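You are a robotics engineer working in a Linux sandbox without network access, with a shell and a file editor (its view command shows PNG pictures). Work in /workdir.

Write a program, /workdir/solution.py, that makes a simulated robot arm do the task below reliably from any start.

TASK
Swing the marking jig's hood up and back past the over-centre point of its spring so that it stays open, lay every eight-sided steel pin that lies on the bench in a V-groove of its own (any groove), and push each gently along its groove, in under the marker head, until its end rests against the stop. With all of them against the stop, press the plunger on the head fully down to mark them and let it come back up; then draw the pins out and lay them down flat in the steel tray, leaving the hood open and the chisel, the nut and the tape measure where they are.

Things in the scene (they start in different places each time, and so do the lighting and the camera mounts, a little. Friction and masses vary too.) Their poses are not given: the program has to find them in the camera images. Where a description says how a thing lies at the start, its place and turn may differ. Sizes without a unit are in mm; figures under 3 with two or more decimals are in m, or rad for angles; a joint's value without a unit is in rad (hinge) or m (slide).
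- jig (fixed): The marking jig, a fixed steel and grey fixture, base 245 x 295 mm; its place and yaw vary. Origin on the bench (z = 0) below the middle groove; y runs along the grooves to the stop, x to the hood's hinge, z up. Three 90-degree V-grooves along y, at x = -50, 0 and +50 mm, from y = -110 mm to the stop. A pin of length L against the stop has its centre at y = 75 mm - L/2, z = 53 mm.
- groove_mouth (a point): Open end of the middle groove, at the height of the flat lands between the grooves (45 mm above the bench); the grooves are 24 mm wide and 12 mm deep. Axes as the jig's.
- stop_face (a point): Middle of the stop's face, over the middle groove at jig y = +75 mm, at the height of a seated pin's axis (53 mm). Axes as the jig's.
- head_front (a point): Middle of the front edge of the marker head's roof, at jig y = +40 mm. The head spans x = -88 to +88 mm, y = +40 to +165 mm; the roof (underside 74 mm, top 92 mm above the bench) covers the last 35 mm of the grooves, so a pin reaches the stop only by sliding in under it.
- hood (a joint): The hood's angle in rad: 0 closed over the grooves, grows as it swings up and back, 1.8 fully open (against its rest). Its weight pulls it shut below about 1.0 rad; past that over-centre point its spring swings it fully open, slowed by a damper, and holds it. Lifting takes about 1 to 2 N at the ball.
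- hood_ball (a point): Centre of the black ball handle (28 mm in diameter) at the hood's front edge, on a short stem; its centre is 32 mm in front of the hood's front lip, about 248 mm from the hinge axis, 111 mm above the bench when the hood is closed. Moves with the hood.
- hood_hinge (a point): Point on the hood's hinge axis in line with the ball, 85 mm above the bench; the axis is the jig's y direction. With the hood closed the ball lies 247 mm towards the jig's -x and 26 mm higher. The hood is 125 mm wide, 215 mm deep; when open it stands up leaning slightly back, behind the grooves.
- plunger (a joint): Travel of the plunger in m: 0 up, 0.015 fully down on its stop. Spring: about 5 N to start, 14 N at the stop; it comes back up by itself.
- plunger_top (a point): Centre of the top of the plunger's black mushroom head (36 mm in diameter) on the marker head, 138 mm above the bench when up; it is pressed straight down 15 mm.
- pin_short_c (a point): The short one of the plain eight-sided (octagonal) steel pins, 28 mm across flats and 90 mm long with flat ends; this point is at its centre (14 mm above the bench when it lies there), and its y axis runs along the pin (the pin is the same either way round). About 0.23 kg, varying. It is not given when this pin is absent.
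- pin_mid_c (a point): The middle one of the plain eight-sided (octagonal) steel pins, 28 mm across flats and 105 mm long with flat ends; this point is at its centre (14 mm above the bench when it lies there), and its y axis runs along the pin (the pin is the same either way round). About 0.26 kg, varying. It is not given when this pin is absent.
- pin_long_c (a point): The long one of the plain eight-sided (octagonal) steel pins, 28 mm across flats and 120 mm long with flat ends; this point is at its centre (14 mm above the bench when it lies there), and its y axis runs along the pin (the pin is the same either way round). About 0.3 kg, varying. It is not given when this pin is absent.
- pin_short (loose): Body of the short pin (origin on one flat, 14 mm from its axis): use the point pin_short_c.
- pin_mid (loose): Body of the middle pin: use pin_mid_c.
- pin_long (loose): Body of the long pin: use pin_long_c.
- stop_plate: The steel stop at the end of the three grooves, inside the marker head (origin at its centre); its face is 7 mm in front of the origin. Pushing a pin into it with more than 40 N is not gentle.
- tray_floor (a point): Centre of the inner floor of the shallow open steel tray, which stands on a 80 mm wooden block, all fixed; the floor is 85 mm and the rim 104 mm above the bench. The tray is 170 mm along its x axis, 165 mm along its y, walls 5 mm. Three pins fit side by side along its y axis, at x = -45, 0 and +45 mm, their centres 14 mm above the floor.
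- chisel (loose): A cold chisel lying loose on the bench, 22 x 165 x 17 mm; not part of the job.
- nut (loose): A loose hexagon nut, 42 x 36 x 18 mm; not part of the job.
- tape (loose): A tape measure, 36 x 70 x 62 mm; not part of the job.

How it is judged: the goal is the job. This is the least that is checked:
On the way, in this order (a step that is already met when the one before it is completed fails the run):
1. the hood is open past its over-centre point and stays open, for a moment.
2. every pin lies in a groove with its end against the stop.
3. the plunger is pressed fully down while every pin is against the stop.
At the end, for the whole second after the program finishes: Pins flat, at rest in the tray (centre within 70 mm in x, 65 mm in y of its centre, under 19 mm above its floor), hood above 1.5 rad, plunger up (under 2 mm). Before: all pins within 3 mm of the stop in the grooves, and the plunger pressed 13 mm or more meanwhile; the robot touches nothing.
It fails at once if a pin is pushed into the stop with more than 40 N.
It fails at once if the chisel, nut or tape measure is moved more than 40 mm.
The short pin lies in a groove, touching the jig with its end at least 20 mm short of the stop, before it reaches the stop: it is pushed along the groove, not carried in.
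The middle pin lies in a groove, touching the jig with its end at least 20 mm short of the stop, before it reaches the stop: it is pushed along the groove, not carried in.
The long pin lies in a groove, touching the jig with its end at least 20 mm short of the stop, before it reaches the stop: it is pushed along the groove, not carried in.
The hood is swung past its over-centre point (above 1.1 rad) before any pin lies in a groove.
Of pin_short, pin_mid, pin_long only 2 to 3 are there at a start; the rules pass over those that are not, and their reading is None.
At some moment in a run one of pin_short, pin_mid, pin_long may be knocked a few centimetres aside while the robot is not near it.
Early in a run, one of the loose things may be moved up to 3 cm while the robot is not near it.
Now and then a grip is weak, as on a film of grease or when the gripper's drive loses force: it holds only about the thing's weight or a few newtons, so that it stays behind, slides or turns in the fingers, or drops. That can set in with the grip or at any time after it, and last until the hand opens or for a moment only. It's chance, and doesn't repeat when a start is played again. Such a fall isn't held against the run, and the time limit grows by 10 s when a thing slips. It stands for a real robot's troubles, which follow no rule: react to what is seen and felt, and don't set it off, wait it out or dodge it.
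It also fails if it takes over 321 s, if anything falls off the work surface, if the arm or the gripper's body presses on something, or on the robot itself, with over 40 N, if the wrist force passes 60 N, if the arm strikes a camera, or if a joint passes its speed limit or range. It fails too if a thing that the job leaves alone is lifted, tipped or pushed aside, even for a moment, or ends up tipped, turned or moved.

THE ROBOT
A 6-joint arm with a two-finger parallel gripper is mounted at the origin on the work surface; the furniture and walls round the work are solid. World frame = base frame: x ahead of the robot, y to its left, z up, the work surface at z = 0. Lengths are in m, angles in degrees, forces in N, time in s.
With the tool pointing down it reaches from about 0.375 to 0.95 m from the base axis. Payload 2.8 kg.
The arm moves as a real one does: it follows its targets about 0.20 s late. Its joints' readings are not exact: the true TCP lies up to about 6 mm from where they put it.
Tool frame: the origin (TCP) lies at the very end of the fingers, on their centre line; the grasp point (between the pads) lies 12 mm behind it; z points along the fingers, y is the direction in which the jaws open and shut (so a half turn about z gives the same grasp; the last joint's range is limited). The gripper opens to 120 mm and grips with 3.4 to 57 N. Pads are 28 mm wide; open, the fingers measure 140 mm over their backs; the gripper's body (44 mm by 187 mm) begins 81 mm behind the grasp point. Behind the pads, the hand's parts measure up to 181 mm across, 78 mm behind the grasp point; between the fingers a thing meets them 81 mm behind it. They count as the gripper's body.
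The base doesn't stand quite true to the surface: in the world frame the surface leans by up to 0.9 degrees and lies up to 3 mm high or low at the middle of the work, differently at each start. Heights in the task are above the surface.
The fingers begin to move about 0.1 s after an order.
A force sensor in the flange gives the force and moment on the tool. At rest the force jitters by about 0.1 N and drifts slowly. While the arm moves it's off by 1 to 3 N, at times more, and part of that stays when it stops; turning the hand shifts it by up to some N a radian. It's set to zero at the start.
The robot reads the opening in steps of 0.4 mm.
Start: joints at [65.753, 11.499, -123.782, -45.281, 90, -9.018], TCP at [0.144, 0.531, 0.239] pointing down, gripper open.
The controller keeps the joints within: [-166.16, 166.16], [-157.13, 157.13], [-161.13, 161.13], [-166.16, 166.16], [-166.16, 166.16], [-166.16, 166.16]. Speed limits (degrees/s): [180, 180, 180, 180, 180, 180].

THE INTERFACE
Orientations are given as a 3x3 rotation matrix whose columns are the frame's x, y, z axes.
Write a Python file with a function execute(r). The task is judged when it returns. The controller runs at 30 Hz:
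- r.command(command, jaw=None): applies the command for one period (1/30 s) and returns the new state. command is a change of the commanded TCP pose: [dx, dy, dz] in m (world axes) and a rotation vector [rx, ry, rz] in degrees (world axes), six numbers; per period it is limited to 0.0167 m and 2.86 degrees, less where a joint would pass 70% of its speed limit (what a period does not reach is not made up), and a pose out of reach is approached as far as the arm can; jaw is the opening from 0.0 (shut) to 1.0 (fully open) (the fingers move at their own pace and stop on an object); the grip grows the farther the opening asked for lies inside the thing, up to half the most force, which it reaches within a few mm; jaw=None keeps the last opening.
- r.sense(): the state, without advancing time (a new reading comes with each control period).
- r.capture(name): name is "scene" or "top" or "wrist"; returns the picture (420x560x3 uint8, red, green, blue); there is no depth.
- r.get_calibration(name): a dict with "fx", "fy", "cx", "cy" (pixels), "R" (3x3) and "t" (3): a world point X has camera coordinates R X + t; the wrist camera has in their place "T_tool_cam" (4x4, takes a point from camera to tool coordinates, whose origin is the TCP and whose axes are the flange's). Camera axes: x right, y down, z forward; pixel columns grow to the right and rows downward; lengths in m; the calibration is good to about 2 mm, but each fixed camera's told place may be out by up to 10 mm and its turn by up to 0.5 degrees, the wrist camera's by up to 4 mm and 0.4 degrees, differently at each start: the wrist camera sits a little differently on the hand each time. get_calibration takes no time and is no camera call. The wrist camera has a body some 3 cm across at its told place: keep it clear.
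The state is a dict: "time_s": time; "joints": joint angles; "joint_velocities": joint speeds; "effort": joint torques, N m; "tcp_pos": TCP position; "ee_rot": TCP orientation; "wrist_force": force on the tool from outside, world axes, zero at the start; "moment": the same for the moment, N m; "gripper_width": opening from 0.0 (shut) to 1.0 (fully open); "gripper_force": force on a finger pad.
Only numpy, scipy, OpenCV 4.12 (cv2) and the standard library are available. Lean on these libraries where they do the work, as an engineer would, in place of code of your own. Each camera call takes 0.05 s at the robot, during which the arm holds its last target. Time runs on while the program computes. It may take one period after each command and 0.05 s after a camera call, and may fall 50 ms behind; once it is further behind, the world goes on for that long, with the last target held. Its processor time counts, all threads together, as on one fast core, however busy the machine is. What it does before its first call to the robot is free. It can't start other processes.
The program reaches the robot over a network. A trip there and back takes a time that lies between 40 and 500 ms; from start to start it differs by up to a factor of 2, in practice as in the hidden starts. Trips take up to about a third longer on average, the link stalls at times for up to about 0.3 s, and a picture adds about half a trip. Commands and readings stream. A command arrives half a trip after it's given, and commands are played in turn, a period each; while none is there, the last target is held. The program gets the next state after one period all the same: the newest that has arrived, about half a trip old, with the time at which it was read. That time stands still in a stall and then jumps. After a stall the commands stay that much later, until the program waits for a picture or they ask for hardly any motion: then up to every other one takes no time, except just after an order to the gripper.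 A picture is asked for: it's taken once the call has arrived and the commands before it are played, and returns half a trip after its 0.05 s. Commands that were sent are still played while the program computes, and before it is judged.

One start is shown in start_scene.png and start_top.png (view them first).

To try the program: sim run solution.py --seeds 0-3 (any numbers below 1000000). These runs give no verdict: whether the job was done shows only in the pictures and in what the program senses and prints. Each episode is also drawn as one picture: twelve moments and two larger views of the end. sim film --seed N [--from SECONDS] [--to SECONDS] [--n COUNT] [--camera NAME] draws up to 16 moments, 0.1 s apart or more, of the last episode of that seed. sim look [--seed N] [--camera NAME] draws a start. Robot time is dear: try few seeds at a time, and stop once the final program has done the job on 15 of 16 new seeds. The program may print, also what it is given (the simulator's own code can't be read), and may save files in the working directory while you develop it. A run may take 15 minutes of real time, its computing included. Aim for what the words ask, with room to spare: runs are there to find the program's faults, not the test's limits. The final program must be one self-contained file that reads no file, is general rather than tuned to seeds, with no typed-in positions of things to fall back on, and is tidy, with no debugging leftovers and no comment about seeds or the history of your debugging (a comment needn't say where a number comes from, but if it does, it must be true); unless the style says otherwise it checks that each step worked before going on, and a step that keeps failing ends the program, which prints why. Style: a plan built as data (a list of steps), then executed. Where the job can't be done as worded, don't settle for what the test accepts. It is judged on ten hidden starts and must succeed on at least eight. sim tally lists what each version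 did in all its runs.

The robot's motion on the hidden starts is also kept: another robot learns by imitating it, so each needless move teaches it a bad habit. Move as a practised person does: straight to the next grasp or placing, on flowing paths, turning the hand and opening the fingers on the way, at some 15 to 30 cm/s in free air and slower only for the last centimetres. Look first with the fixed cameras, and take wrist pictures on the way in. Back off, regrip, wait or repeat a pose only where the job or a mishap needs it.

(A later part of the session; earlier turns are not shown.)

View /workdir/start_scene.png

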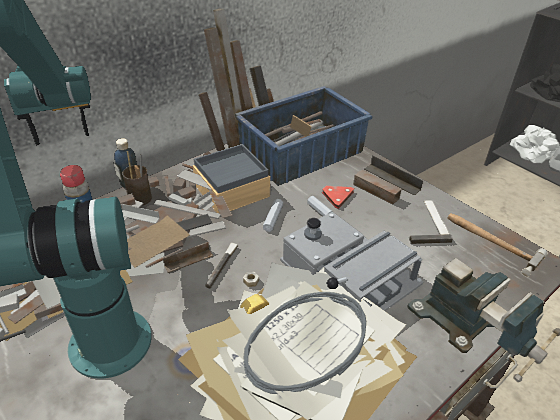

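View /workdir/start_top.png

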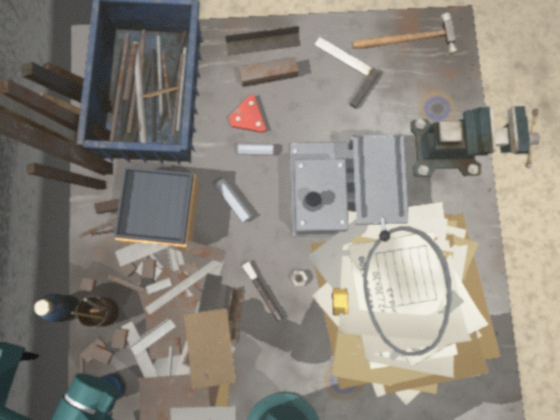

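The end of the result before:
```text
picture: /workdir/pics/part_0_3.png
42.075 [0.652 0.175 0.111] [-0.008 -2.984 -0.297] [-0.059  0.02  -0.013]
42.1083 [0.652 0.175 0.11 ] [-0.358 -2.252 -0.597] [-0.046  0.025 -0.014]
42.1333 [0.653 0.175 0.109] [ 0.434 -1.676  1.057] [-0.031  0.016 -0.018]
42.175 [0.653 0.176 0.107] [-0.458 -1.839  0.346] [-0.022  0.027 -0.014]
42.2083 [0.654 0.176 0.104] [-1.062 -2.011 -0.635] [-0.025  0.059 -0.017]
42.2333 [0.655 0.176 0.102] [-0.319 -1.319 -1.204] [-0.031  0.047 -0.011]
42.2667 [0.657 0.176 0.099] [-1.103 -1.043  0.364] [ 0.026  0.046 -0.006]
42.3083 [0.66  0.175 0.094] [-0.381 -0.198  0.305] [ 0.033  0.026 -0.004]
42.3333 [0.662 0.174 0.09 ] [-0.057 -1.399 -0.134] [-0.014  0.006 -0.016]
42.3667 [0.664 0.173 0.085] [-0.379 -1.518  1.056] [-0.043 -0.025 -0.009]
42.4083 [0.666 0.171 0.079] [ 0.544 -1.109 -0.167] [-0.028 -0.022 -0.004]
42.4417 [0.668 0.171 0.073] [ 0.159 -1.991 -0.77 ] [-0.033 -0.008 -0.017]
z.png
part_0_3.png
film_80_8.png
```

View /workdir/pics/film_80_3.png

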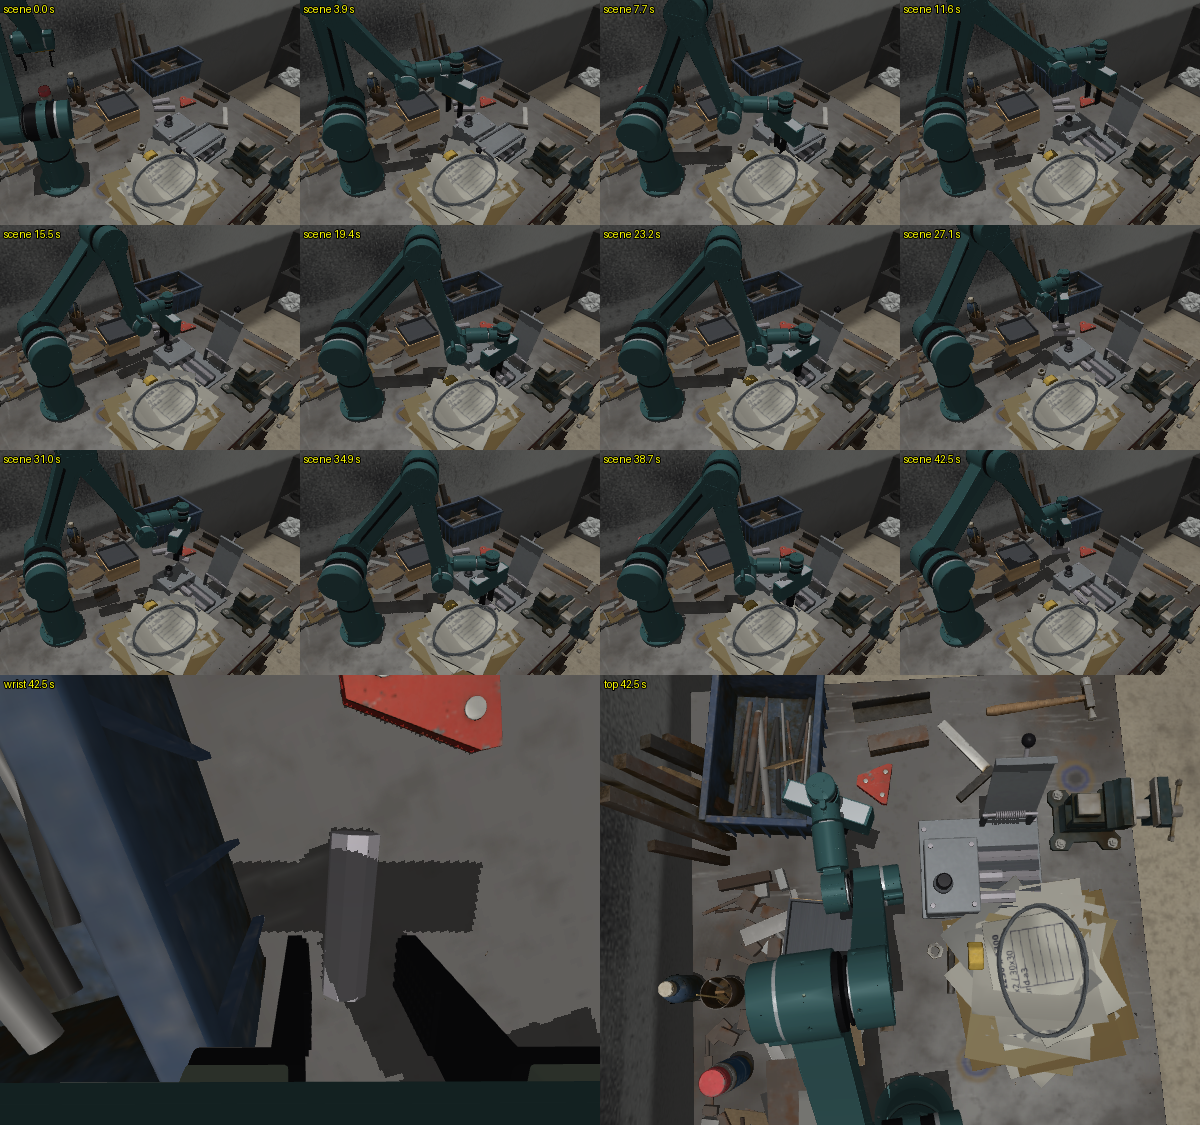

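```bash
cd /workdir/dev; python3 - <<'E'
exec(open('p1_vision.py').read()+open('p2_task.py').read())
import pickle
from util import save,grid,load
L=pickle.load(open('../data/r3.pkl','rb')); P=L['pics']
L8=pickle.load(open('../data/r8.pkl','rb'))['pics']
print([(k,p[0],round(p[3]['time_s']),p[3]['tcp_pos'].round(2).tolist()) for k,p in enumerate(L8)])
g=lambda im:cv2.resize((255*(im/255.)**.7).astype('u1'),None,fx=1.75,fy=1.75,interpolation=cv2.INTER_CUBIC)
save('z',grid([g(L8[k][1]) for k in (8,10,13,3)],2))
d=load(8)
c=lambda im,y,x:cv2.resize((255*(im[y:y+184,x:x+245]/255.)**.7).astype('u1'),None,fx=4,fy=4,interpolation=cv2.INTER_CUBIC)
save('z2',grid([c(d['top'],0,50),c(d['scene'],40,190),c(d['top'],60,315),c(d['scene'],200,315)],2))
E
```

View /workdir/pics/z.png

View /workdir/pics/z2.png

```text
[(0, 'wrist', 0, [0.14, 0.53, 0.23]), (1, 'top', 0, [0.14, 0.53, 0.23]), (2, 'wrist', 5, [0.5, -0.17, 0.2]), (3, 'wrist', 10, [0.65, -0.19, 0.31]), (4, 'wrist', 13, [0.52, 0.09, 0.11]), (5, 'wrist', 18, [0.57, -0.19, 0.13]), (6, 'wrist', 27, [0.43, 0.11, 0.11]), (7, 'wrist', 32, [0.52, -0.21, 0.13]), (8, 'wrist', 42, [0.7, 0.14, 0.11]), (9, 'wrist', 47, [0.62, -0.2, 0.13]), (10, 'wrist', 66, [0.57, 0.3, 0.15]), (11, 'wrist', 76, [0.49, 0.29, 0.16]), (12, 'wrist', 86, [0.54, 0.3, 0.16]), (13, 'wrist', 90, [0.54, 0.3, 0.19]), (14, 'top', 90, [0.54, 0.3, 0.19])]
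```

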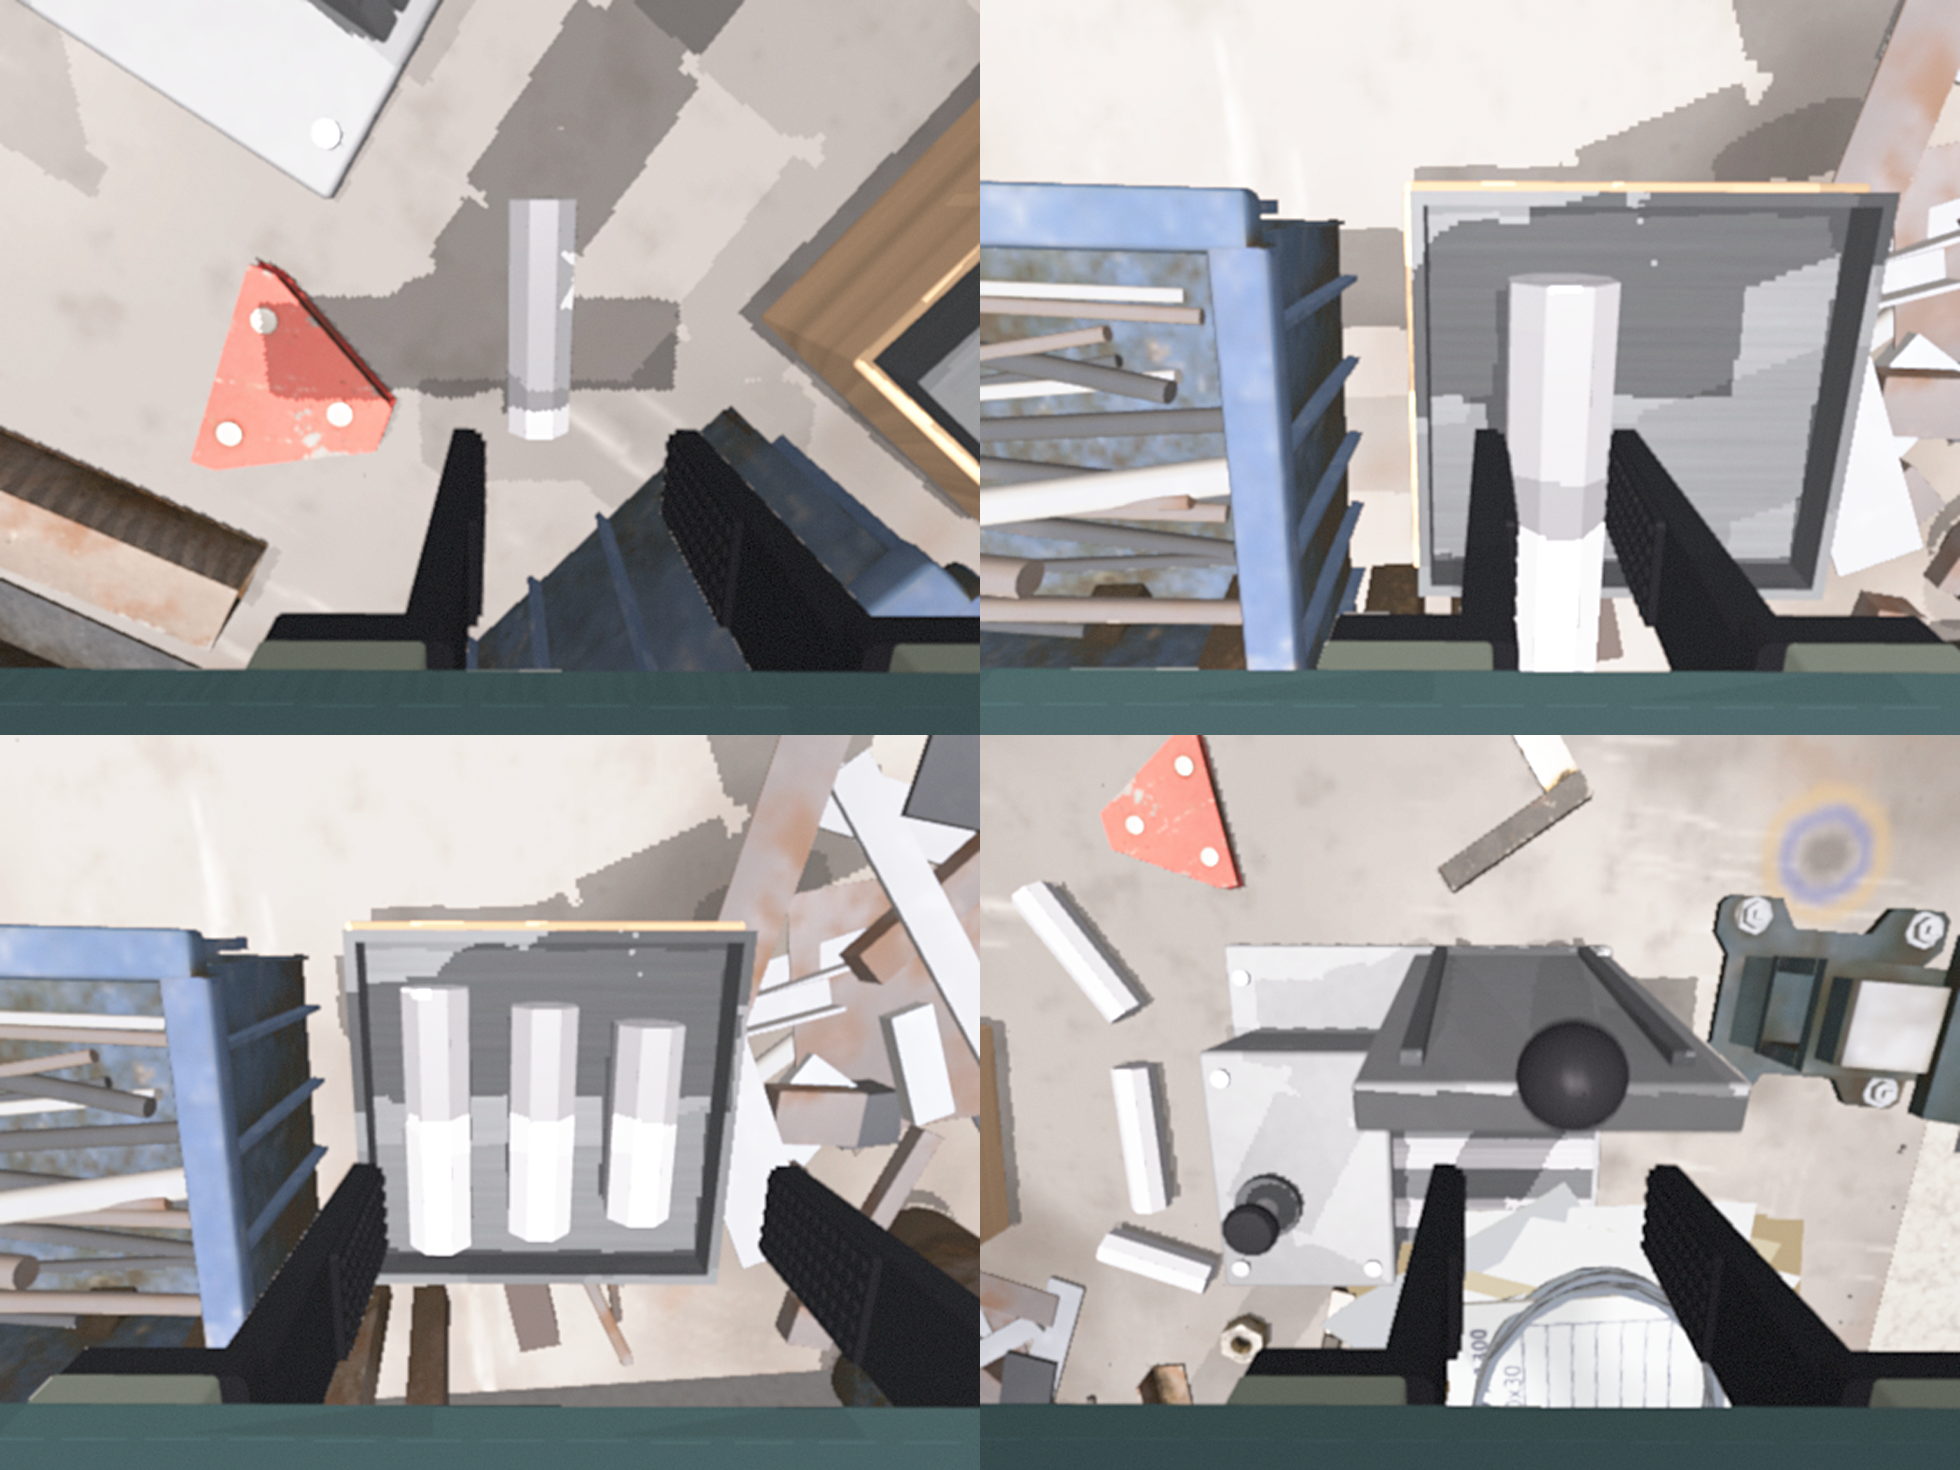

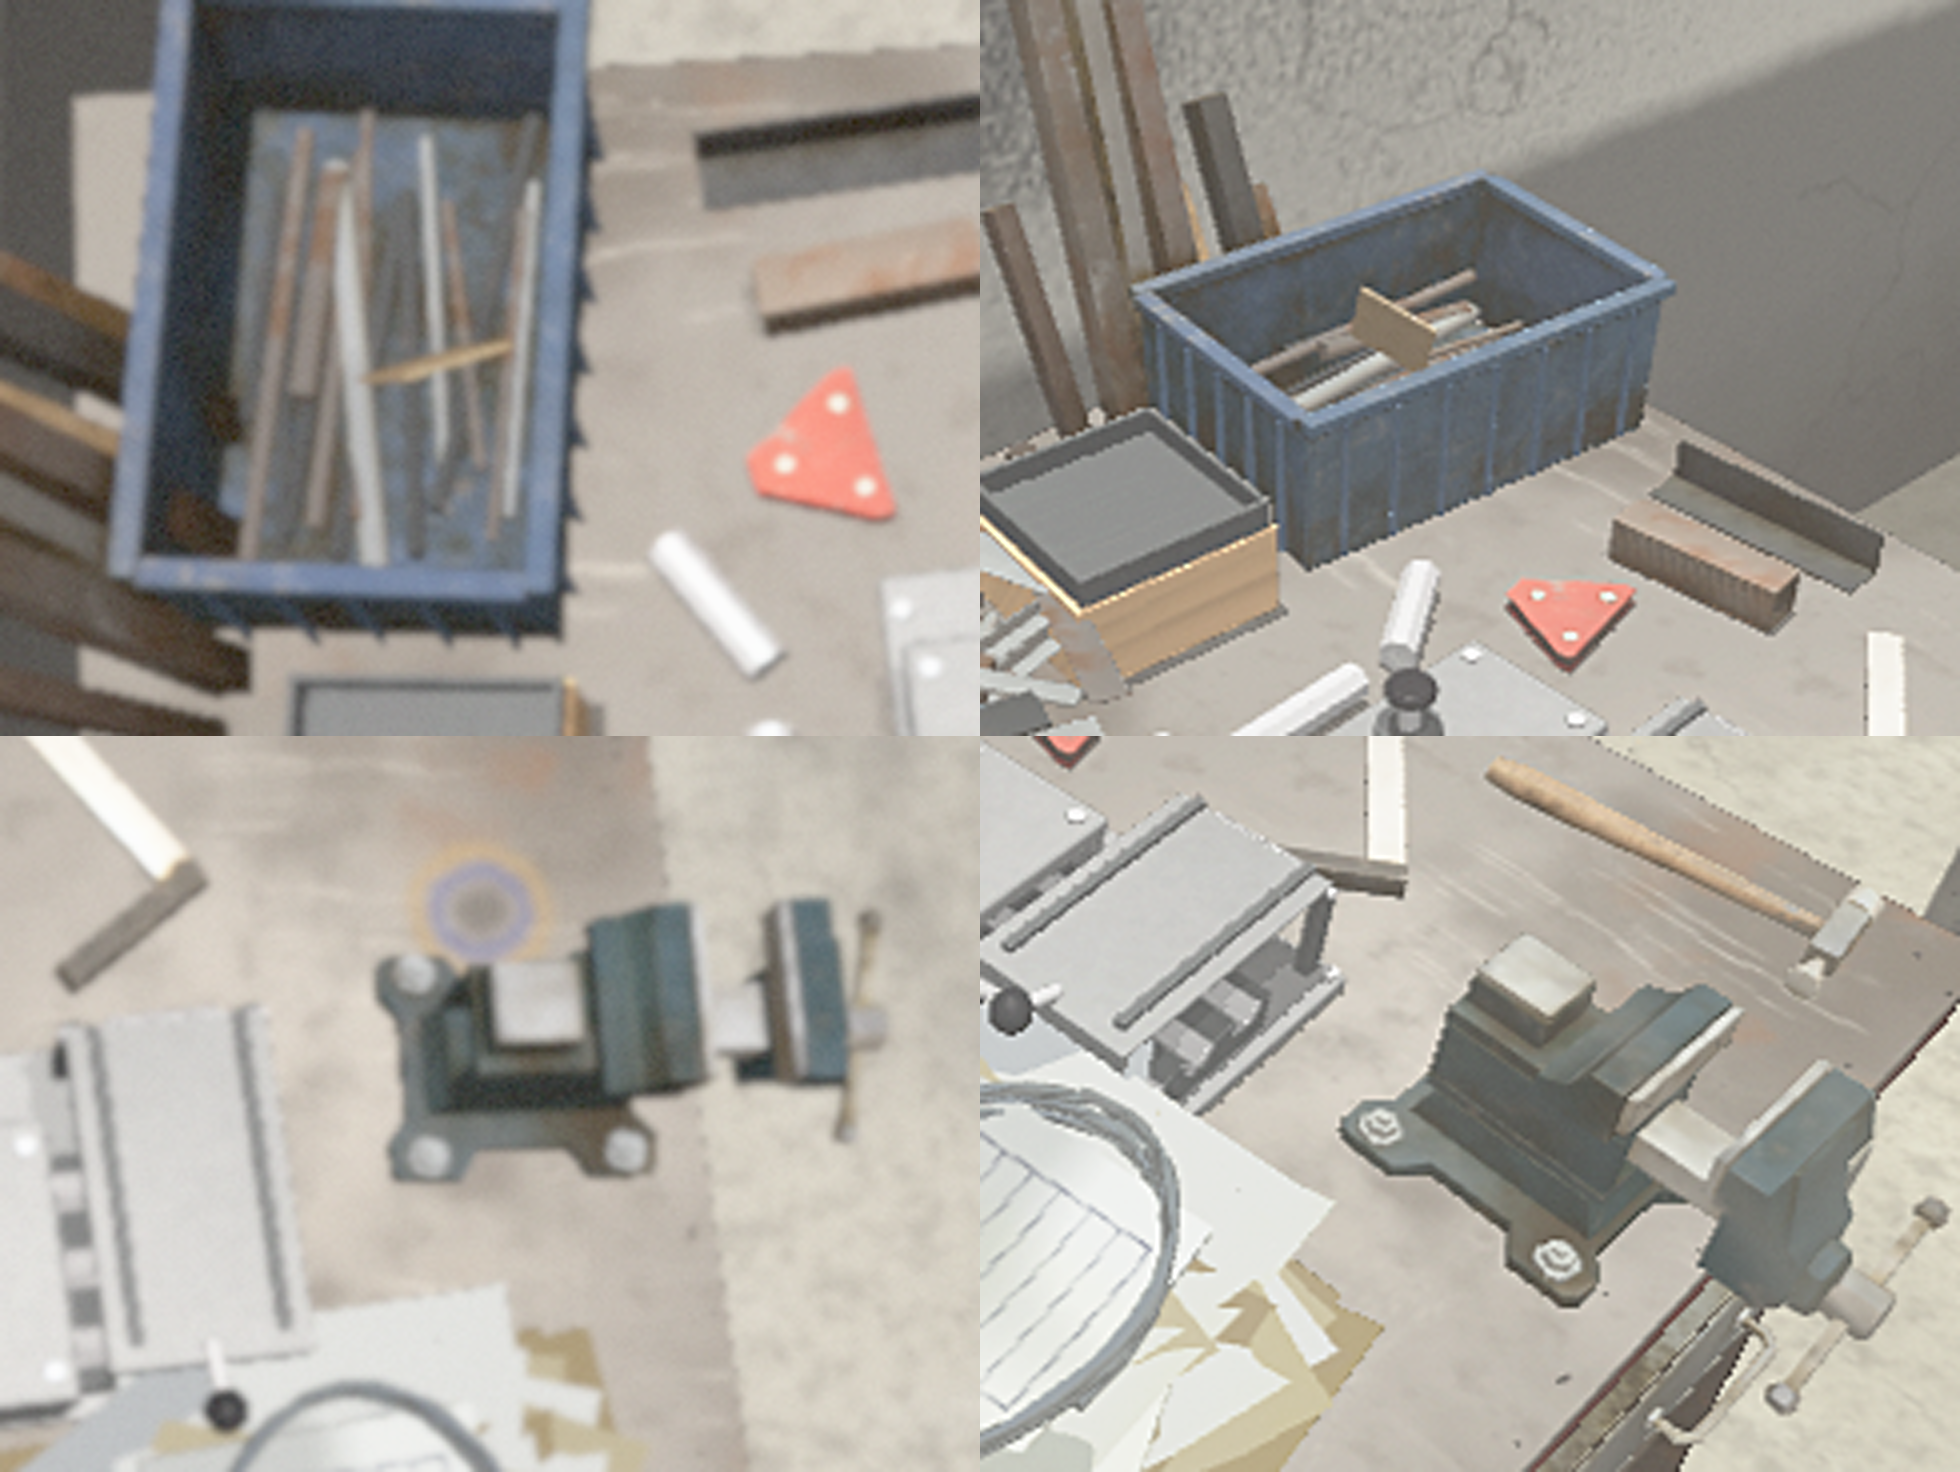

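```bash
cd /workdir/dev; python3 - <<'E'
exec(open('p1_vision.py').read()+open('p2_task.py').read())
import pickle
from scipy.optimize import least_squares
from util import save,grid,load
np.set_printoptions(precision=1,suppress=True)
L=pickle.load(open('../data/r8.pkl','rb')); P=L['pics']
C=calibrate_wrist(P[0][1],P[0][2],.12)
wv=lambda k:View(P[k][1],P[k][2],pose(P[k][3]['tcp_pos'],P[k][3]['ee_rot'])@C)
fx=lambda d,n:View(d[n],d['c'+n],np.linalg.inv(pose(d['c'+n]['t'],d['c'+n]['R'])))
d=load(8); top,sc=fx(d,'top'),fx(d,'scene')
w=lambda k,u,v:(wv(k),np.array([(u%980+.5)/1.75-.5,(v%735+.5)/1.75-.5]))
c=lambda V,y,x,u,v:(V,np.array([x+(u%980+.5)/4-.5,y+(v%736+.5)/4-.5]))
def tri(n,*o):
    r=least_squares(lambda X:np.concatenate([V.project(X)-u for V,u in o]),[.6,.2,.1]); print(n,r.x*1e3,abs(r.fun).max().round(1))
tri('rim inner corner',w(10,1208,250),w(13,162,977))
tri('rim notch',w(10,1258,246),w(13,203,972))
tri('foot',w(10,1338,222),w(13,305,958),w(8,731,410))
tri('rim inner corner f',c(top,0,50,520,566),c(sc,40,190,1308,410))
tri('rim far inner',c(top,0,50,141,555),c(sc,40,190,1152,291))
tri('rim outer',c(top,0,50,555,597),c(sc,40,190,1306,425))
tri('rim outer 2',c(top,0,50,112,582),c(sc,40,190,1134,290))
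tri('foot f',c(top,0,50,560,637),c(sc,40,190,1306,568))
def bp(V,u,z): dd=V.camera[:3,:3]@np.linalg.inv(V.K)@[*u,1]; return (V.eye+dd*(z-V.eye[2])/dd[2])*1e3
for u in ((1308,410),(1152,291),(1480,184),(1648,277),(1672,282),(1306,425)): print(bp(*c(sc,40,190,*u),.16))
tri('anvil',c(top,60,315,494,1044),c(sc,200,315,1476,972))
tri('anvil2',c(top,60,315,578,1044),c(sc,200,315,1542,1014))
tri('jaw',c(top,60,315,705,1082),c(sc,200,315,1630,1095))
tri('bolt',c(top,60,315,428,1157),c(sc,200,315,1380,1124))
ims=[]
for i in range(24):
    d=load(i); top=fx(d,'top'); m=Map(top,.16,.002); im=m.of(d['top'])[300:,180:].transpose(1,0,2)[::-1,::-1].copy(); ims.append(im)
save('z',grid(ims,8))
E
```

View /workdir/pics/z.png

```text
rim inner corner [668.1 228.1 151.1] 1.2
rim notch [654.7 227.4 150. ] 1.7
foot [663.8 227.1   7.4] 0.6
rim inner corner f [675.9 228.  157.6] 0.9
rim far inner [689.5 448.9 155. ] 1.1
rim outer [655.5 206.6 163.4] 1.1
rim outer 2 [676.7 465.1 152.3] 2.6
foot f [672.3 225.   10.8] 1.0
[676.2 224.1 160. ]
[688.1 440.4 160. ]
[1029.4  413.3  160. ]
[1026.   204.3  160. ]
[1035.7  186.2  160. ]
[662.1 209.3 160. ]
anvil [ 676.3 -383.4  147.4] 1.9
anvil2 [ 672.5 -430.5  154.4] 1.6
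jaw [ 645.5 -499.7  167.2] 2.4
bolt [ 637.5 -372.9   30.3] 1.7
```

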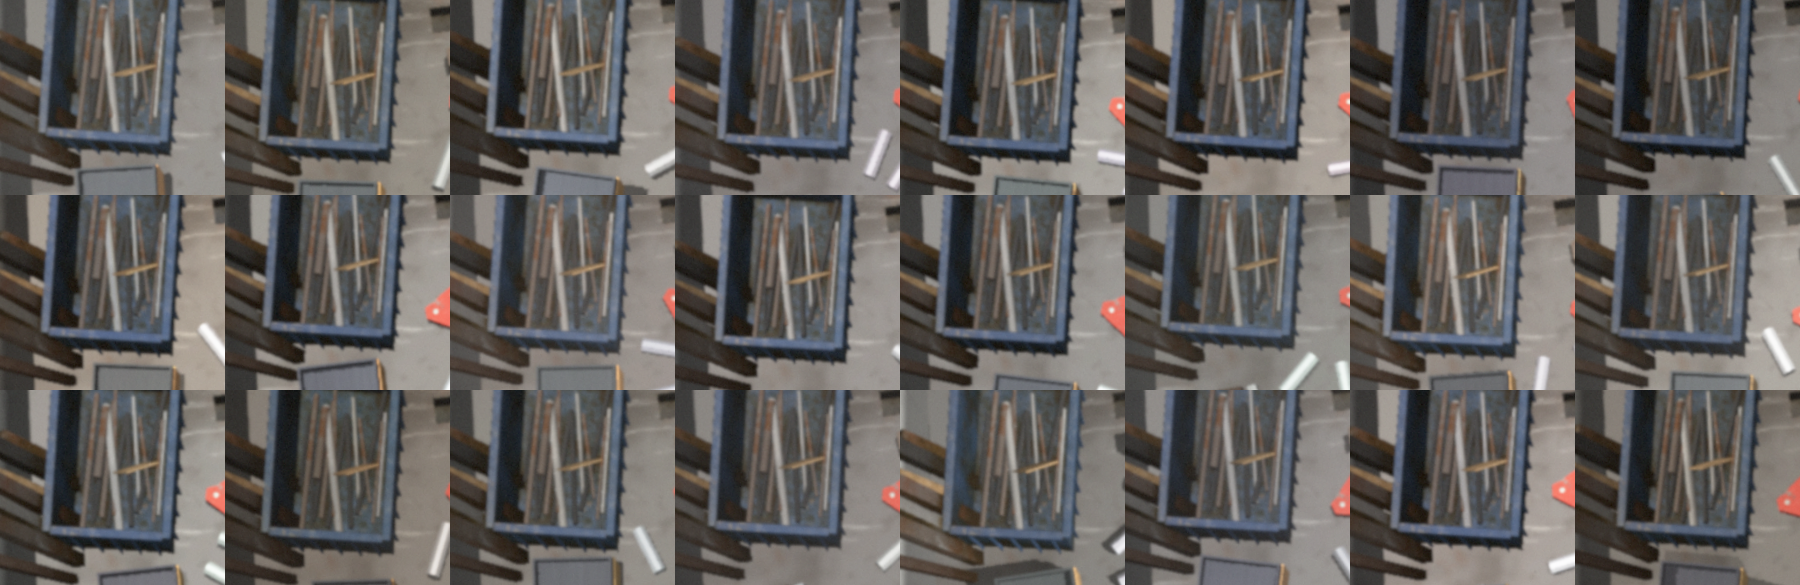

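```bash
cd /workdir/dev; python3 - <<'E'
from ed import *
v("PIN_AREA =","""# The blue crate that stands beside the pins; its origin is under the nearest corner of its rim.
CRATE_BOX = mm((0, 0, 0), (385, 260, 156))
CRATE = Edges([line((300, 0, 155), (0, 0, 155), (0, 260, 155), (300, 260, 155)),
               line((300, 18, 155), (18, 18, 155), (18, 242, 155), (300, 242, 155))], 8 * MM)
PIN_AREA =""")
v("def find_plain_pins",'''def find_crate(top):
    """The crate: a deep blue rim."""
    feature = np.clip(top.blueness / 0.2 - 1, -1, 1)
    patches = [(rectangle(-25, 200, -45, 200, 0), -0.5), (rectangle(-25, 200, -15, 200, 0), 0),
               (rectangle(0, 200, 0, 200, 0), 1), (rectangle(18, 200, 18, 200, 0), 0)]
    rough = Map(top, 0.155, 6 * MM).locate(feature, patches, range(-20, 21, 4))
    guesses = rough @ nudges(span(21, 3), span(21, 3), yaw=span(4, 2))
    return align(top, CRATE, guesses, (5, 5, 0.1, 0.01, 0.01, 2))


def find_plain_pins''')
E
cat > t3.py <<'E'
from t_top import *
np.set_printoptions(precision=1,suppress=True)
ims=[]
for i in range(56):
    d=load(i); v=fixed(d['top'],d['ctop']); J,_=find_jig(v); Tr,_=find_tray(v); C,s=find_crate(v)
    free=lambda c: box_distance(PIN_AREA,c)<0 and box_distance(BASE_BOX,local(J,c))>.008 and box_distance(TRAY_BOX,local(Tr,c))>.008
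    out=[]
    for p in find_plain_pins(v,free):
        body=apply(p,mm(*product((-22,0,22),span(94,4),[86])))
        r=box_distance(CRATE_BOX,local(C,body)).min()
        if r<.008: out.append((local(C,p[:3,3])[:2]*1e3,round((heading(p)-heading(C)+90)%180-90),round(r*1e3)))
    print(i,C[:2,3]*1e3,round(heading(C),1),round(s,2),out)
    im=cv2.resize(d['top'],None,fx=2,fy=2); draw(im,v,CRATE,C,(255,0,0)); ims.append(im[:400,100:600])
save('z',grid(ims[:8],4))
E
OMP_NUM_THREADS=1 python3 t3.py
```

View /workdir/pics/z.png

```text
0 [660.8 215.5] -4.0 0.88 []
1 [645.6 225.9] -3.7 0.84 []
2 [661.9 220.5] -3.9 0.84 []
3 [650.7 208.4] -3.3 0.87 [(array([ 33.5, -47.7]), -16, -43)]
4 [644.1 215. ] -4.2 0.81 []
5 [651.3 211. ] -4.0 0.85 []
6 [652.9 213.5] -3.4 0.85 []
7 [653.9 218.1] -3.5 0.84 []
8 [653.  210.8] -3.8 0.88 [(array([ 41.7, -82.8]), 42, 3)]
9 [663.6 218.1] -3.8 0.83 []
10 [653.7 217.9] -3.9 0.87 []
11 [638. 214.] -3.3 0.84 []
12 [652.4 222. ] -3.7 0.85 []
13 [663.2 221.5] -3.7 0.87 [(array([-42.6,  -1.2]), -36, -31)]
14 [647.9 227.5] -3.1 0.86 [(array([-33.6, -46.2]), -6, 3)]
15 [651.7 220.6] -3.6 0.88 [(array([ 29.7, -59. ]), 33, -10)]
16 [646.7 208.6] -3.5 0.84 []
17 [643.4 220.1] -3.7 0.89 [(array([ 29.7, -89.2]), -13, -7)]
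18 [653.4 221.8] -3.4 0.87 [(array([ 20. , -53.2]), 30, -8)]
19 [657.1 226.9] -3.2 0.88 []
20 [647.8 208.1] -3.3 0.84 []
21 [664.5 226.9] -3.8 0.87 []
22 [650.9 212.2] -3.8 0.86 []
23 [654.3 209.9] -3.9 0.87 []
24 [642.6 228. ] -3.4 0.82 []
25 [641.6 211. ] -3.5 0.8 []
26 [640.5 218.7] -3.9 0.84 [(array([ 44.4, -93.2]), -2, -1)]
27 [656.9 212.9] -3.2 0.86 [(array([ -2.5, -85.3]), -40, -1)]
28 [649.8 230.1] -3.0 0.86 []
29 [643.8 215.1] -3.1 0.77 []
30 [638.8 209. ] -3.2 0.81 [(array([-21.7, -59.1]), -22, -20)]
31 [664.1 221.5] -3.8 0.84 [(array([ 44.9, -62.4]), -9, -34)]
32 [654.  234.5] -3.6 0.84 [(array([ 58.7, -77.8]), 4, -17)]
33 [652.9 215.4] -3.9 0.83 []
34 [646.9 205.1] -3.4 0.87 []
35 [652.1 218.5] -3.7 0.88 []
36 [647.2 212.1] -3.6 0.86 [(array([-13.9, -54.2]), -20, -27)]
37 [657.7 220.1] -3.4 0.83 []
38 [658.1 224.6] -3.3 0.87 []
39 [654.  213.4] -3.4 0.86 []
40 [639.2 200.3] -3.3 0.72 []
41 [643.4 220.7] -3.5 0.86 []
42 [657.5 212.2] -4.0 0.85 [(array([-18.4, -38.4]), -2, -7)]
43 [650. 223.] -3.2 0.89 [(array([ 12.5, -90.2]), -33, 0)]
44 [657.1 217. ] -3.2 0.84 []
45 [663.3 209.1] -3.5 0.87 []
46 [650.8 209. ] -3.5 0.79 []
47 [660.5 225.9] -3.5 0.86 []
48 [656.6 207.3] -3.6 0.84 [(array([ 21.2, -65.7]), 38, 3)]
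49 [655.4 213.3] -4.0 0.87 []
50 [641.5 207.1] -3.7 0.87 []
51 [647.3 222.5] -3.6 0.83 []
52 [654.  204.7] -3.6 0.86 []
53 [650.7 208.8] -3.3 0.84 []
54 [661.3 209.2] -3.4 0.86 []
55 [643.4 215.6] -4.0 0.85 []
```

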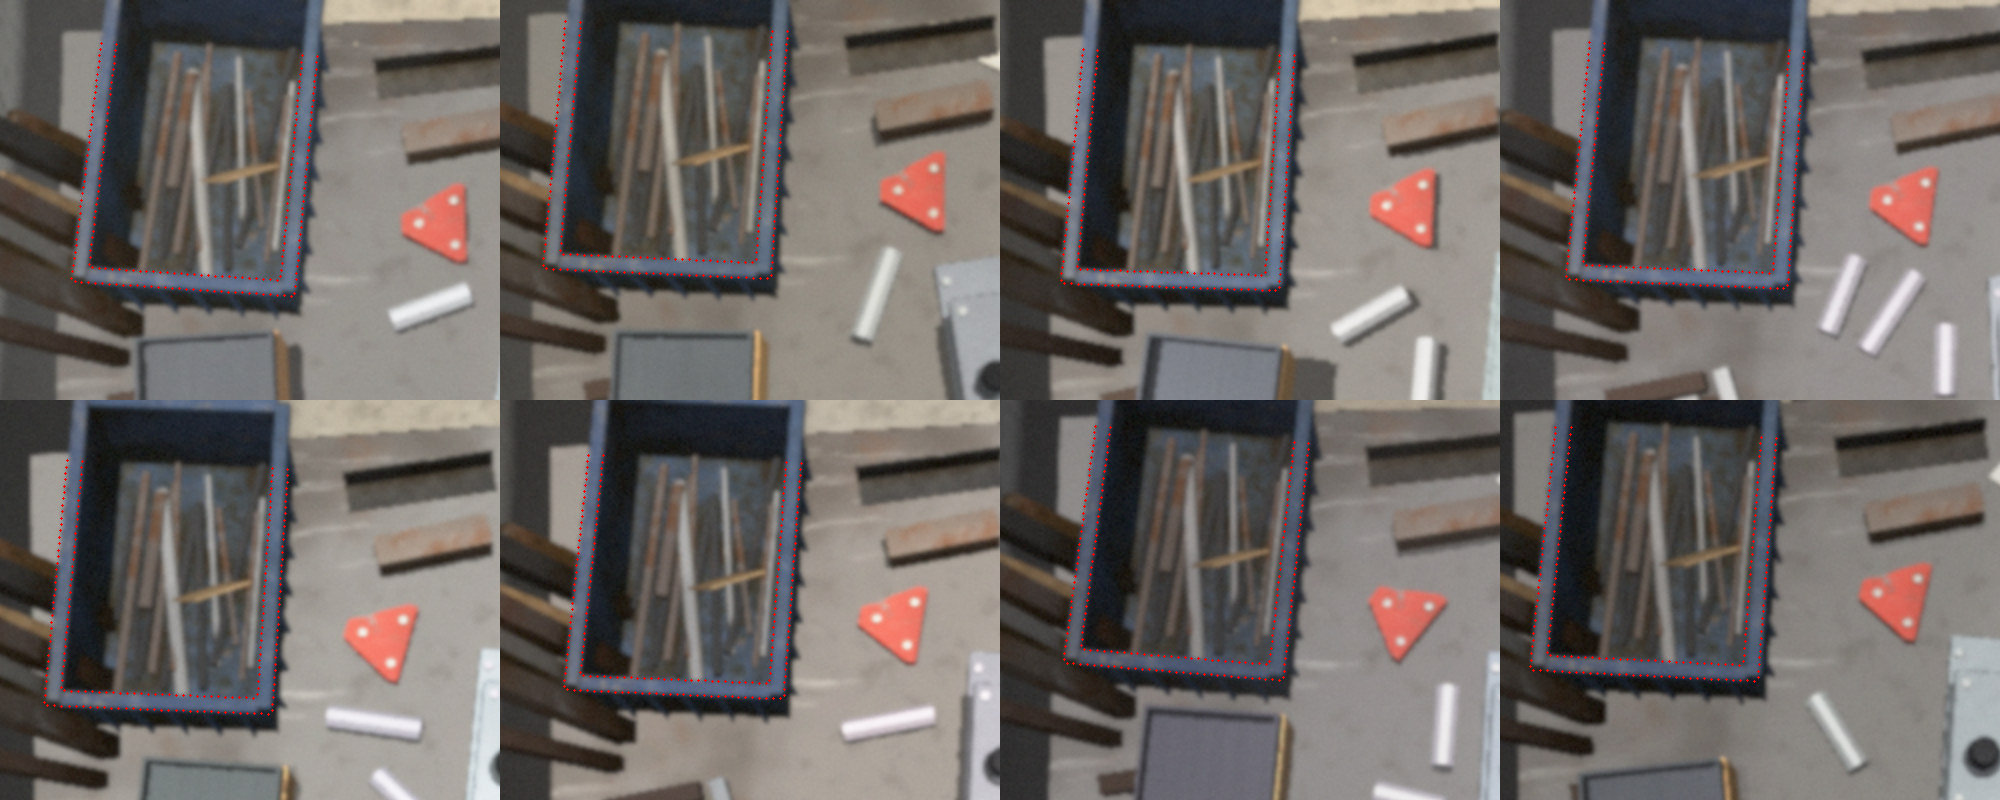

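```bash
cd /workdir/dev; python3 - <<'E'
from ed import *
t.block("@cache\ndef hand_points","class Scene",'''FINGER_POINTS = Edges([rectangle(-14, 14, 0, 10, z) for z in range(0, -81, -16)] + [rectangle(-14, 14, 21, 31, -81)], 0.007).points
BODY_POINTS = np.vstack([Edges([rectangle(-22, 22, -94, 94, -90)], 0.005).points, box_corners(mm((-22, -94, -90), (22, 94, -125))),
                         Edges([line((0, -94, -90), (0, 94, -90)), rectangle(-22, 22, -94, 94, -160)], 0.02).points,
                         surface_points(mm((58, -45, -182), (98, -5, -142)), 0.02)])


def hand_points(opening):
    """Points on the fingers, the gripper's body and the camera, in the tool frame; for one opening or many."""
    finger = FINGER_POINTS + np.multiply.outer(opening, (0, 0.5, 0))[..., None, :]
    body = np.broadcast_to(BODY_POINTS, (*finger.shape[:-2], *BODY_POINTS.shape))
    return np.concatenate([finger, finger * (1, -1, 1), body], -2)


def grasp_options():
    """Ways to grip a pin, easiest first: rows of (cost, along, aside, lean, pitch, turned end for end).

    With the hand aside of the pin the fingers open wider, and slide the pin to their middle as they close.
    """
    options = np.stack(np.meshgrid(span(44, 4), span(42, 6), span(15, 5), (-30, -15, 0, 15, 30), (0, 1)), -1).reshape(-1, 5)
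    along, aside, lean, pitch, turned = abs(options.T)
    cost = along + 0.5 * aside + 0.02 * along * aside + 1.5 * lean + 1.5 * pitch + 12 * turned
    return np.c_[cost, options][np.argsort(cost, kind="stable")]


GRASP_OPTIONS = grasp_options()


''')
t("""        self.hood = 0.0
        self.pins = [Pin(T) for T in find_plain_pins(top, self.on_free_bench)]
        self.pins.sort(key=lambda pin: distance(pin.pose, self.jig))
""","""        self.hood = 0.0
        self.pins = [Pin(T) for T in find_plain_pins(top, self.on_free_bench)]
        self.pins.sort(key=lambda pin: -box_distance(CRATE_BOX, local(self.crate, pin.pose[:3, 3])))
""")
t("""        (self.jig, jig_match), (self.tray, tray_match) = find_jig(top), find_tray(top)
        if min(jig_match, tray_match) < 0.5:
            raise Mishap("the top camera does not show the jig and the tray")""","""        (self.jig, self.tray, self.crate), matches = zip(find_jig(top), find_tray(top), find_crate(top))
        if min(matches) < 0.45:
            raise Mishap("the top camera does not show the jig, the tray and the crate")""")
t("[(self.tray, box) for box in TRAY_SOLIDS]\n                + [","[(self.tray, box) for box in TRAY_SOLIDS]\n                + [(self.crate, CRATE_BOX)] + [")
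t("box_corners((points.min(0), points.max(0))))","box_corners((cloud.min(0), cloud.max(0))))")
t("        world, extent =","        cloud = points.reshape(-1, 3)\n        world, extent =")
t("hand_points(round(opening, 3))","hand_points(opening)")
t.block("    def plan_grasp","# ---------------------------------------------------------------- the steps",'''    def plan_grasp(self, pin, hand, gap, view=None):
        """The hand's pose and opening for the easiest grip that has room; gap is the room wanted beside the pin."""
        facing = self.facing(pin, hand)
        in_groove = self.groove_of(pin) is not None
        _, along, aside, lean, pitch, turned = GRASP_OPTIONS.T
        allowed = (abs(along) * MM < pin.length / 2 - 0.012) & ((turned == 0) | (abs(wrist_joint(facing)) > 25))
        if in_groove:
            allowed &= (aside == 0) & (lean == 0) & (pitch == 0) & (turned == 0)
        best = np.inf, None, None
        for batch in np.split(GRASP_OPTIONS[allowed][:4000], [1, 20, *range(100, 4000, 150)]):
            if not len(batch) or batch[0, 0] > best[0]:
                break
            cost, along, aside, lean, pitch, turned = batch.T
            opening = np.minimum(2 * (abs(aside) * MM + PIN_RADIUS + gap), FULL_OPENING)
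            poses = np.tile(np.eye(4), (len(batch), 1, 1))
            poses[:, :3, :3] = turn("zyx", np.c_[180 * turned, pitch, lean]) @ FACE_DOWN[:3, :3]
            near_tip = aside * MM - np.sign(aside) * opening / 2
            lowest = (abs(poses[:, 2, 0]) * PAD_HALF_WIDTH + abs(poses[:, 2, 1]) * (opening / 2 + 0.01))
            sunk = np.where(aside == 0, 0, np.sin(np.radians(lean)) * (aside * MM - near_tip))
            poses[:, :3, 3] = np.c_[along * MM, aside * MM, np.maximum(np.minimum(sunk, 0) - TIP_BELOW_AXIS, lowest - 0.0105)]
            too_high = poses[:, 2, 3] > 0
            poses = facing @ poses
            room = self.room(poses, hand_points(opening), self.others(pin))
            cost = cost + np.where((room < 0) | too_high, np.inf, 8 * np.maximum((3 if in_groove else 7) - room / MM, 0))
            if view:
                cost += 80 * np.maximum(clutter(view, poses, opening) - 0.15, 0)
            if cost.min() < best[0]:
                best = cost.min(), poses[cost.argmin()], opening[cost.argmin()]
        if best[1] is None:
            raise Mishap("there is no room for the fingers beside the pin")
        return best[1:]

    def standoff(self, grasp, opening):
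        """A sideways shift that keeps the hand well off the crate's rim on the way down to a grasp and up again."""
        points = local(self.crate, apply(grasp, hand_points(opening)))
        gaps = box_distance(CRATE_BOX, points)
        nearest = points[gaps.argmin()]
        away = self.crate[:3, :2] @ (nearest - np.clip(nearest, *CRATE_BOX))[:2]
        return away / (np.linalg.norm(away) + 1e-9) * max(0.016 - gaps.min(), 0)


def clutter(view, poses, openings):
    """For each pose, the share of the ground under the fingers that is not the colour of the bench."""
    finger = mm(*product(span(16, 4), range(1, 15, 3), [-4])) + np.outer(openings, (0, 0.5, 0))[:, None]
    pixel = view.pixel(view.project(apply_each(poses, np.concatenate([finger, finger * (1, -1, 1)], 1))))
    return ((abs(view.blueness.take(pixel)) > 0.035) * view.clear.take(pixel)).mean(1)


''')
t("""            near_tip = aside * MM - np.sign(aside) * opening / 2
            lowest = (abs(poses[:, 2, 0]) * PAD_HALF_WIDTH + abs(poses[:, 2, 1]) * (opening / 2 + 0.01))
            sunk = np.where(aside == 0, 0, np.sin(np.radians(lean)) * (aside * MM - near_tip))
            poses[:, :3, 3] = np.c_[along * MM, aside * MM, np.maximum(np.minimum(sunk, 0) - TIP_BELOW_AXIS, lowest - 0.0105)]
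            too_high = poses[:, 2, 3] > 0
""","""            lowest_corner = abs(poses[:, 2, 0]) * PAD_HALF_WIDTH + abs(poses[:, 2, 1]) * (opening / 2 + 0.01)
            depth = np.minimum(TIP_BELOW_AXIS, PIN_RADIUS - 0.004 - lowest_corner)
            poses[:, :3, 3] = np.c_[along * MM, aside * MM, -depth]
            too_high = depth < 0.002
""")
t.block("        in_groove = scene.groove_of(pin) is not None\n        covered","    def look_at_held",'''        covered, pin.known = pin.known == "covered", "lost"
        in_groove, height = scene.groove_of(pin) is not None, local(scene.jig, pin.pose[:3, 3])[2]
        gap = NARROW / 2 - PIN_RADIUS if height > 0.04 else 0.016 if covered else 0.007
        grasp, opening = scene.plan_grasp(pin, arm.target, gap, view if height < 0.022 and not covered else None)
        standoff = shifted(grasp, scene.standoff(grasp, opening))
        descent = [Waypoint(shifted(standoff, 0.038 * UP), 0.15), Waypoint(shifted(grasp, 0.022 * UP), 0.08), Waypoint(grasp, 0.06)]
        self.travel(scene.raised(shifted(standoff, 0.07 * UP), opening, 0.004), opening, then=descent)
        arm.settle()
        self.close_fingers(FIRM_GRIP, 15)
        centre = pin.pose[:3, 3] - grasp[:3, 1] * local(grasp, pin.pose[:3, 3])[1]
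        axis = pin.pose[:3, 0] @ grasp[:3, :3]
        tilt = np.degrees(np.arctan(-axis[2] / axis[0]))
        pin.grip = pose(local(grasp, centre), turn("y", tilt)) @ FACE_DOWN
        pin.known, pin.real = "held", True
        under_roof = local(scene.jig, centre)[1] + pin.length / 2 - ROOF_Y + 0.012
        if in_groove and under_roof > 0:
            first = Waypoint(shifted(grasp, scene.jig[:3, :3] @ (0, -under_roof, 0.0015)), 0.08)
        else:
            first = Waypoint(shifted(standoff, 0.025 * UP), 0.15)
        self.leave_upwards(max(0.09, height + 0.055), [first])

''')
t("""        scene.jig, scene.tray = jig, correction @ scene.tray
""","""        scene.jig, scene.tray, scene.crate = jig, correction @ scene.tray, correction @ scene.crate
""")
t("""        centre = pin.pose[:3, 3]
        fallen""","""        centre = pin.pose[:3, 3]
        if box_distance(CRATE_BOX, local(scene.crate, centre)) < 0.11:
            crate, match = align(view, CRATE, scene.crate @ nudges(span(8, 2), span(8, 2)), (3, 3, 1, 0.1, 0.1, 0.5))
            if match > 0.3:
                scene.crate = crate
        fallen""")
t("< 1.35:\n            raise Mishap(\"the hood did","< 1.2:\n            raise Mishap(\"the hood did")
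E
cat > t4.py <<'E'
exec(open('p1_vision.py').read()+open('p2_task.py').read())
from util import load
import time
np.set_printoptions(precision=0,suppress=True)
def desc(T): return np.r_[T[:3,3]*1e3,Rotation.from_matrix(T[:3,:3]).as_euler('xyz',degrees=True)]
for i in range(56):
    d=load(i); c=d['ctop']; sc=Scene(View(d['top'],c,np.linalg.inv(pose(c['t'],c['R'])))); sc.hood=1.8
    while sc.pins:
        p=sc.pins[0]; t0=time.process_time()
        try:
            g,o=sc.plan_grasp(p,hand_at(sc.jig,mm(0,0,100),-90),.007); e=desc(np.linalg.inv(sc.facing(p,hand_at(sc.jig,mm(0,0,100),-90)))@g@FACE_DOWN)
            if abs(e-[0,0,-4,0,0,0]).max()>.1: print(i,p.pose[:2,3]*1e3,e,round(o*1e3),'room %.0f'%(sc.room(g[None],hand_points(o),sc.others(p))[0]*1e3),sc.standoff(g,o)*1e3,'%.2f'%(time.process_time()-t0))
        except Mishap as m: print(i,p.pose[:2,3]*1e3,m)
        sc.pins.pop(0)
E
OMP_NUM_THREADS=1 python3 t4.py
```

```text
3 [681. 159.] [ 16. -42.  -4.   5.   0.  -0.] 120 room 4 [ -1. -12.  -0.] 0.49
6 [635.  24.] [ 0.  0. -4. -5.  0.  0.] 42 room 13 [-0. -0. -0.] 0.01
8 [689. 125.] [ 4.  0. -4.  0.  0.  0.] 42 room 7 [-8. -3.  0.] 0.01
9 [551.  39.] [-0.  6. -4. -5.  0.  0.] 54 room 8 [-0. -0.  0.] 0.02
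13 [621. 223.] [ -0. -36.  -4.   0. -15.   0.] 114 room 10 [-6.  0. -0.] 0.16
14 [612. 183.] [-4.  0. -4. 10.  0.  0.] 42 room 7 [-8.  0.  0.] 0.01
15 [678. 160.] [  0. -42.  -4.   5.   0.  -0.] 120 room 10 [-0. -6. -0.] 0.04
17 [511. 133.] [  0. -18.  -4.   0.   0.   0.] 78 room 9 [-0. -0. -0.] 0.01
17 [667. 129.] [  0. -18.  -4.   0.   0.   0.] 78 room 10 [-0. -6. -0.] 0.01
18 [670. 168.] [  0. -30.  -4.  -0. -15.   0.] 102 room 11 [-4. -2. -0.] 0.09
23 [492. 145.] [  0. -12.  -4.   0.   0.   0.] 66 room 7 [-0. -0.  0.] 0.01
25 [550.  22.] [ 8.  0. -4.  0.  0. -0.] 42 room 8 [-0. -0.  0.] 0.01
25 [553. 139.] [ 0.  0. -4. 10.  0.  0.] 42 room 10 [-0.  0.  0.] 0.03
26 [678. 123.] [  0. -12.  -4.   0.   0.   0.] 66 room 10 [-0. -5.  0.] 0.01
27 [650. 128.] [ -0. -12.  -4.   0.   0.   0.] 66 room 8 [-0. -8. -0.] 0.01
30 [614. 151.] [  0. -42.  -4.   0.   0.   0.] 120 room 11 [-1. -5.  0.] 0.03
31 [705. 156.] [  0. -42.  -4.   0.   0.   0.] 120 room 8 [-1. -8. -0.] 0.02
32 [708. 153.] [  0. -30.  -4.   0.   0.   0.] 102 room 13 [-0. -3. -0.] 0.01
36 [488. 119.] [ 0. -6. -4.  0.  0. -0.] 54 room 8 [-0. -0.  0.] 0.01
36 [630. 159.] [ -0. -42.  -4.   5.   0.  -0.] 120 room 12 [-1. -4.  0.] 0.05
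41 [495. 172.] [ 0. -6. -4. 10.  0.  0.] 54 room 7 [-0. -0.  0.] 0.04
42 [636. 175.] [-16.  -0.  -4.   5.   0.   0.] 42 room 7 [-1. -9. -0.] 0.03
43 [658. 132.] [ -0. -12.  -4.   0.   0.  -0.] 66 room 10 [-0. -6. -0.] 0.01
47 [470. 123.] [  0. -12.  -4.   0.   0.   0.] 66 room 12 [-0. -0. -0.] 0.01
48 [674. 140.] [ 8.  0. -4.  0.  0. -0.] 42 room 10 [-5. -2.  0.] 0.01
54 [593. 133.] [-0. -6. -4.  0.  0. -0.] 54 room 8 [-1. -8. -0.] 0.01
```

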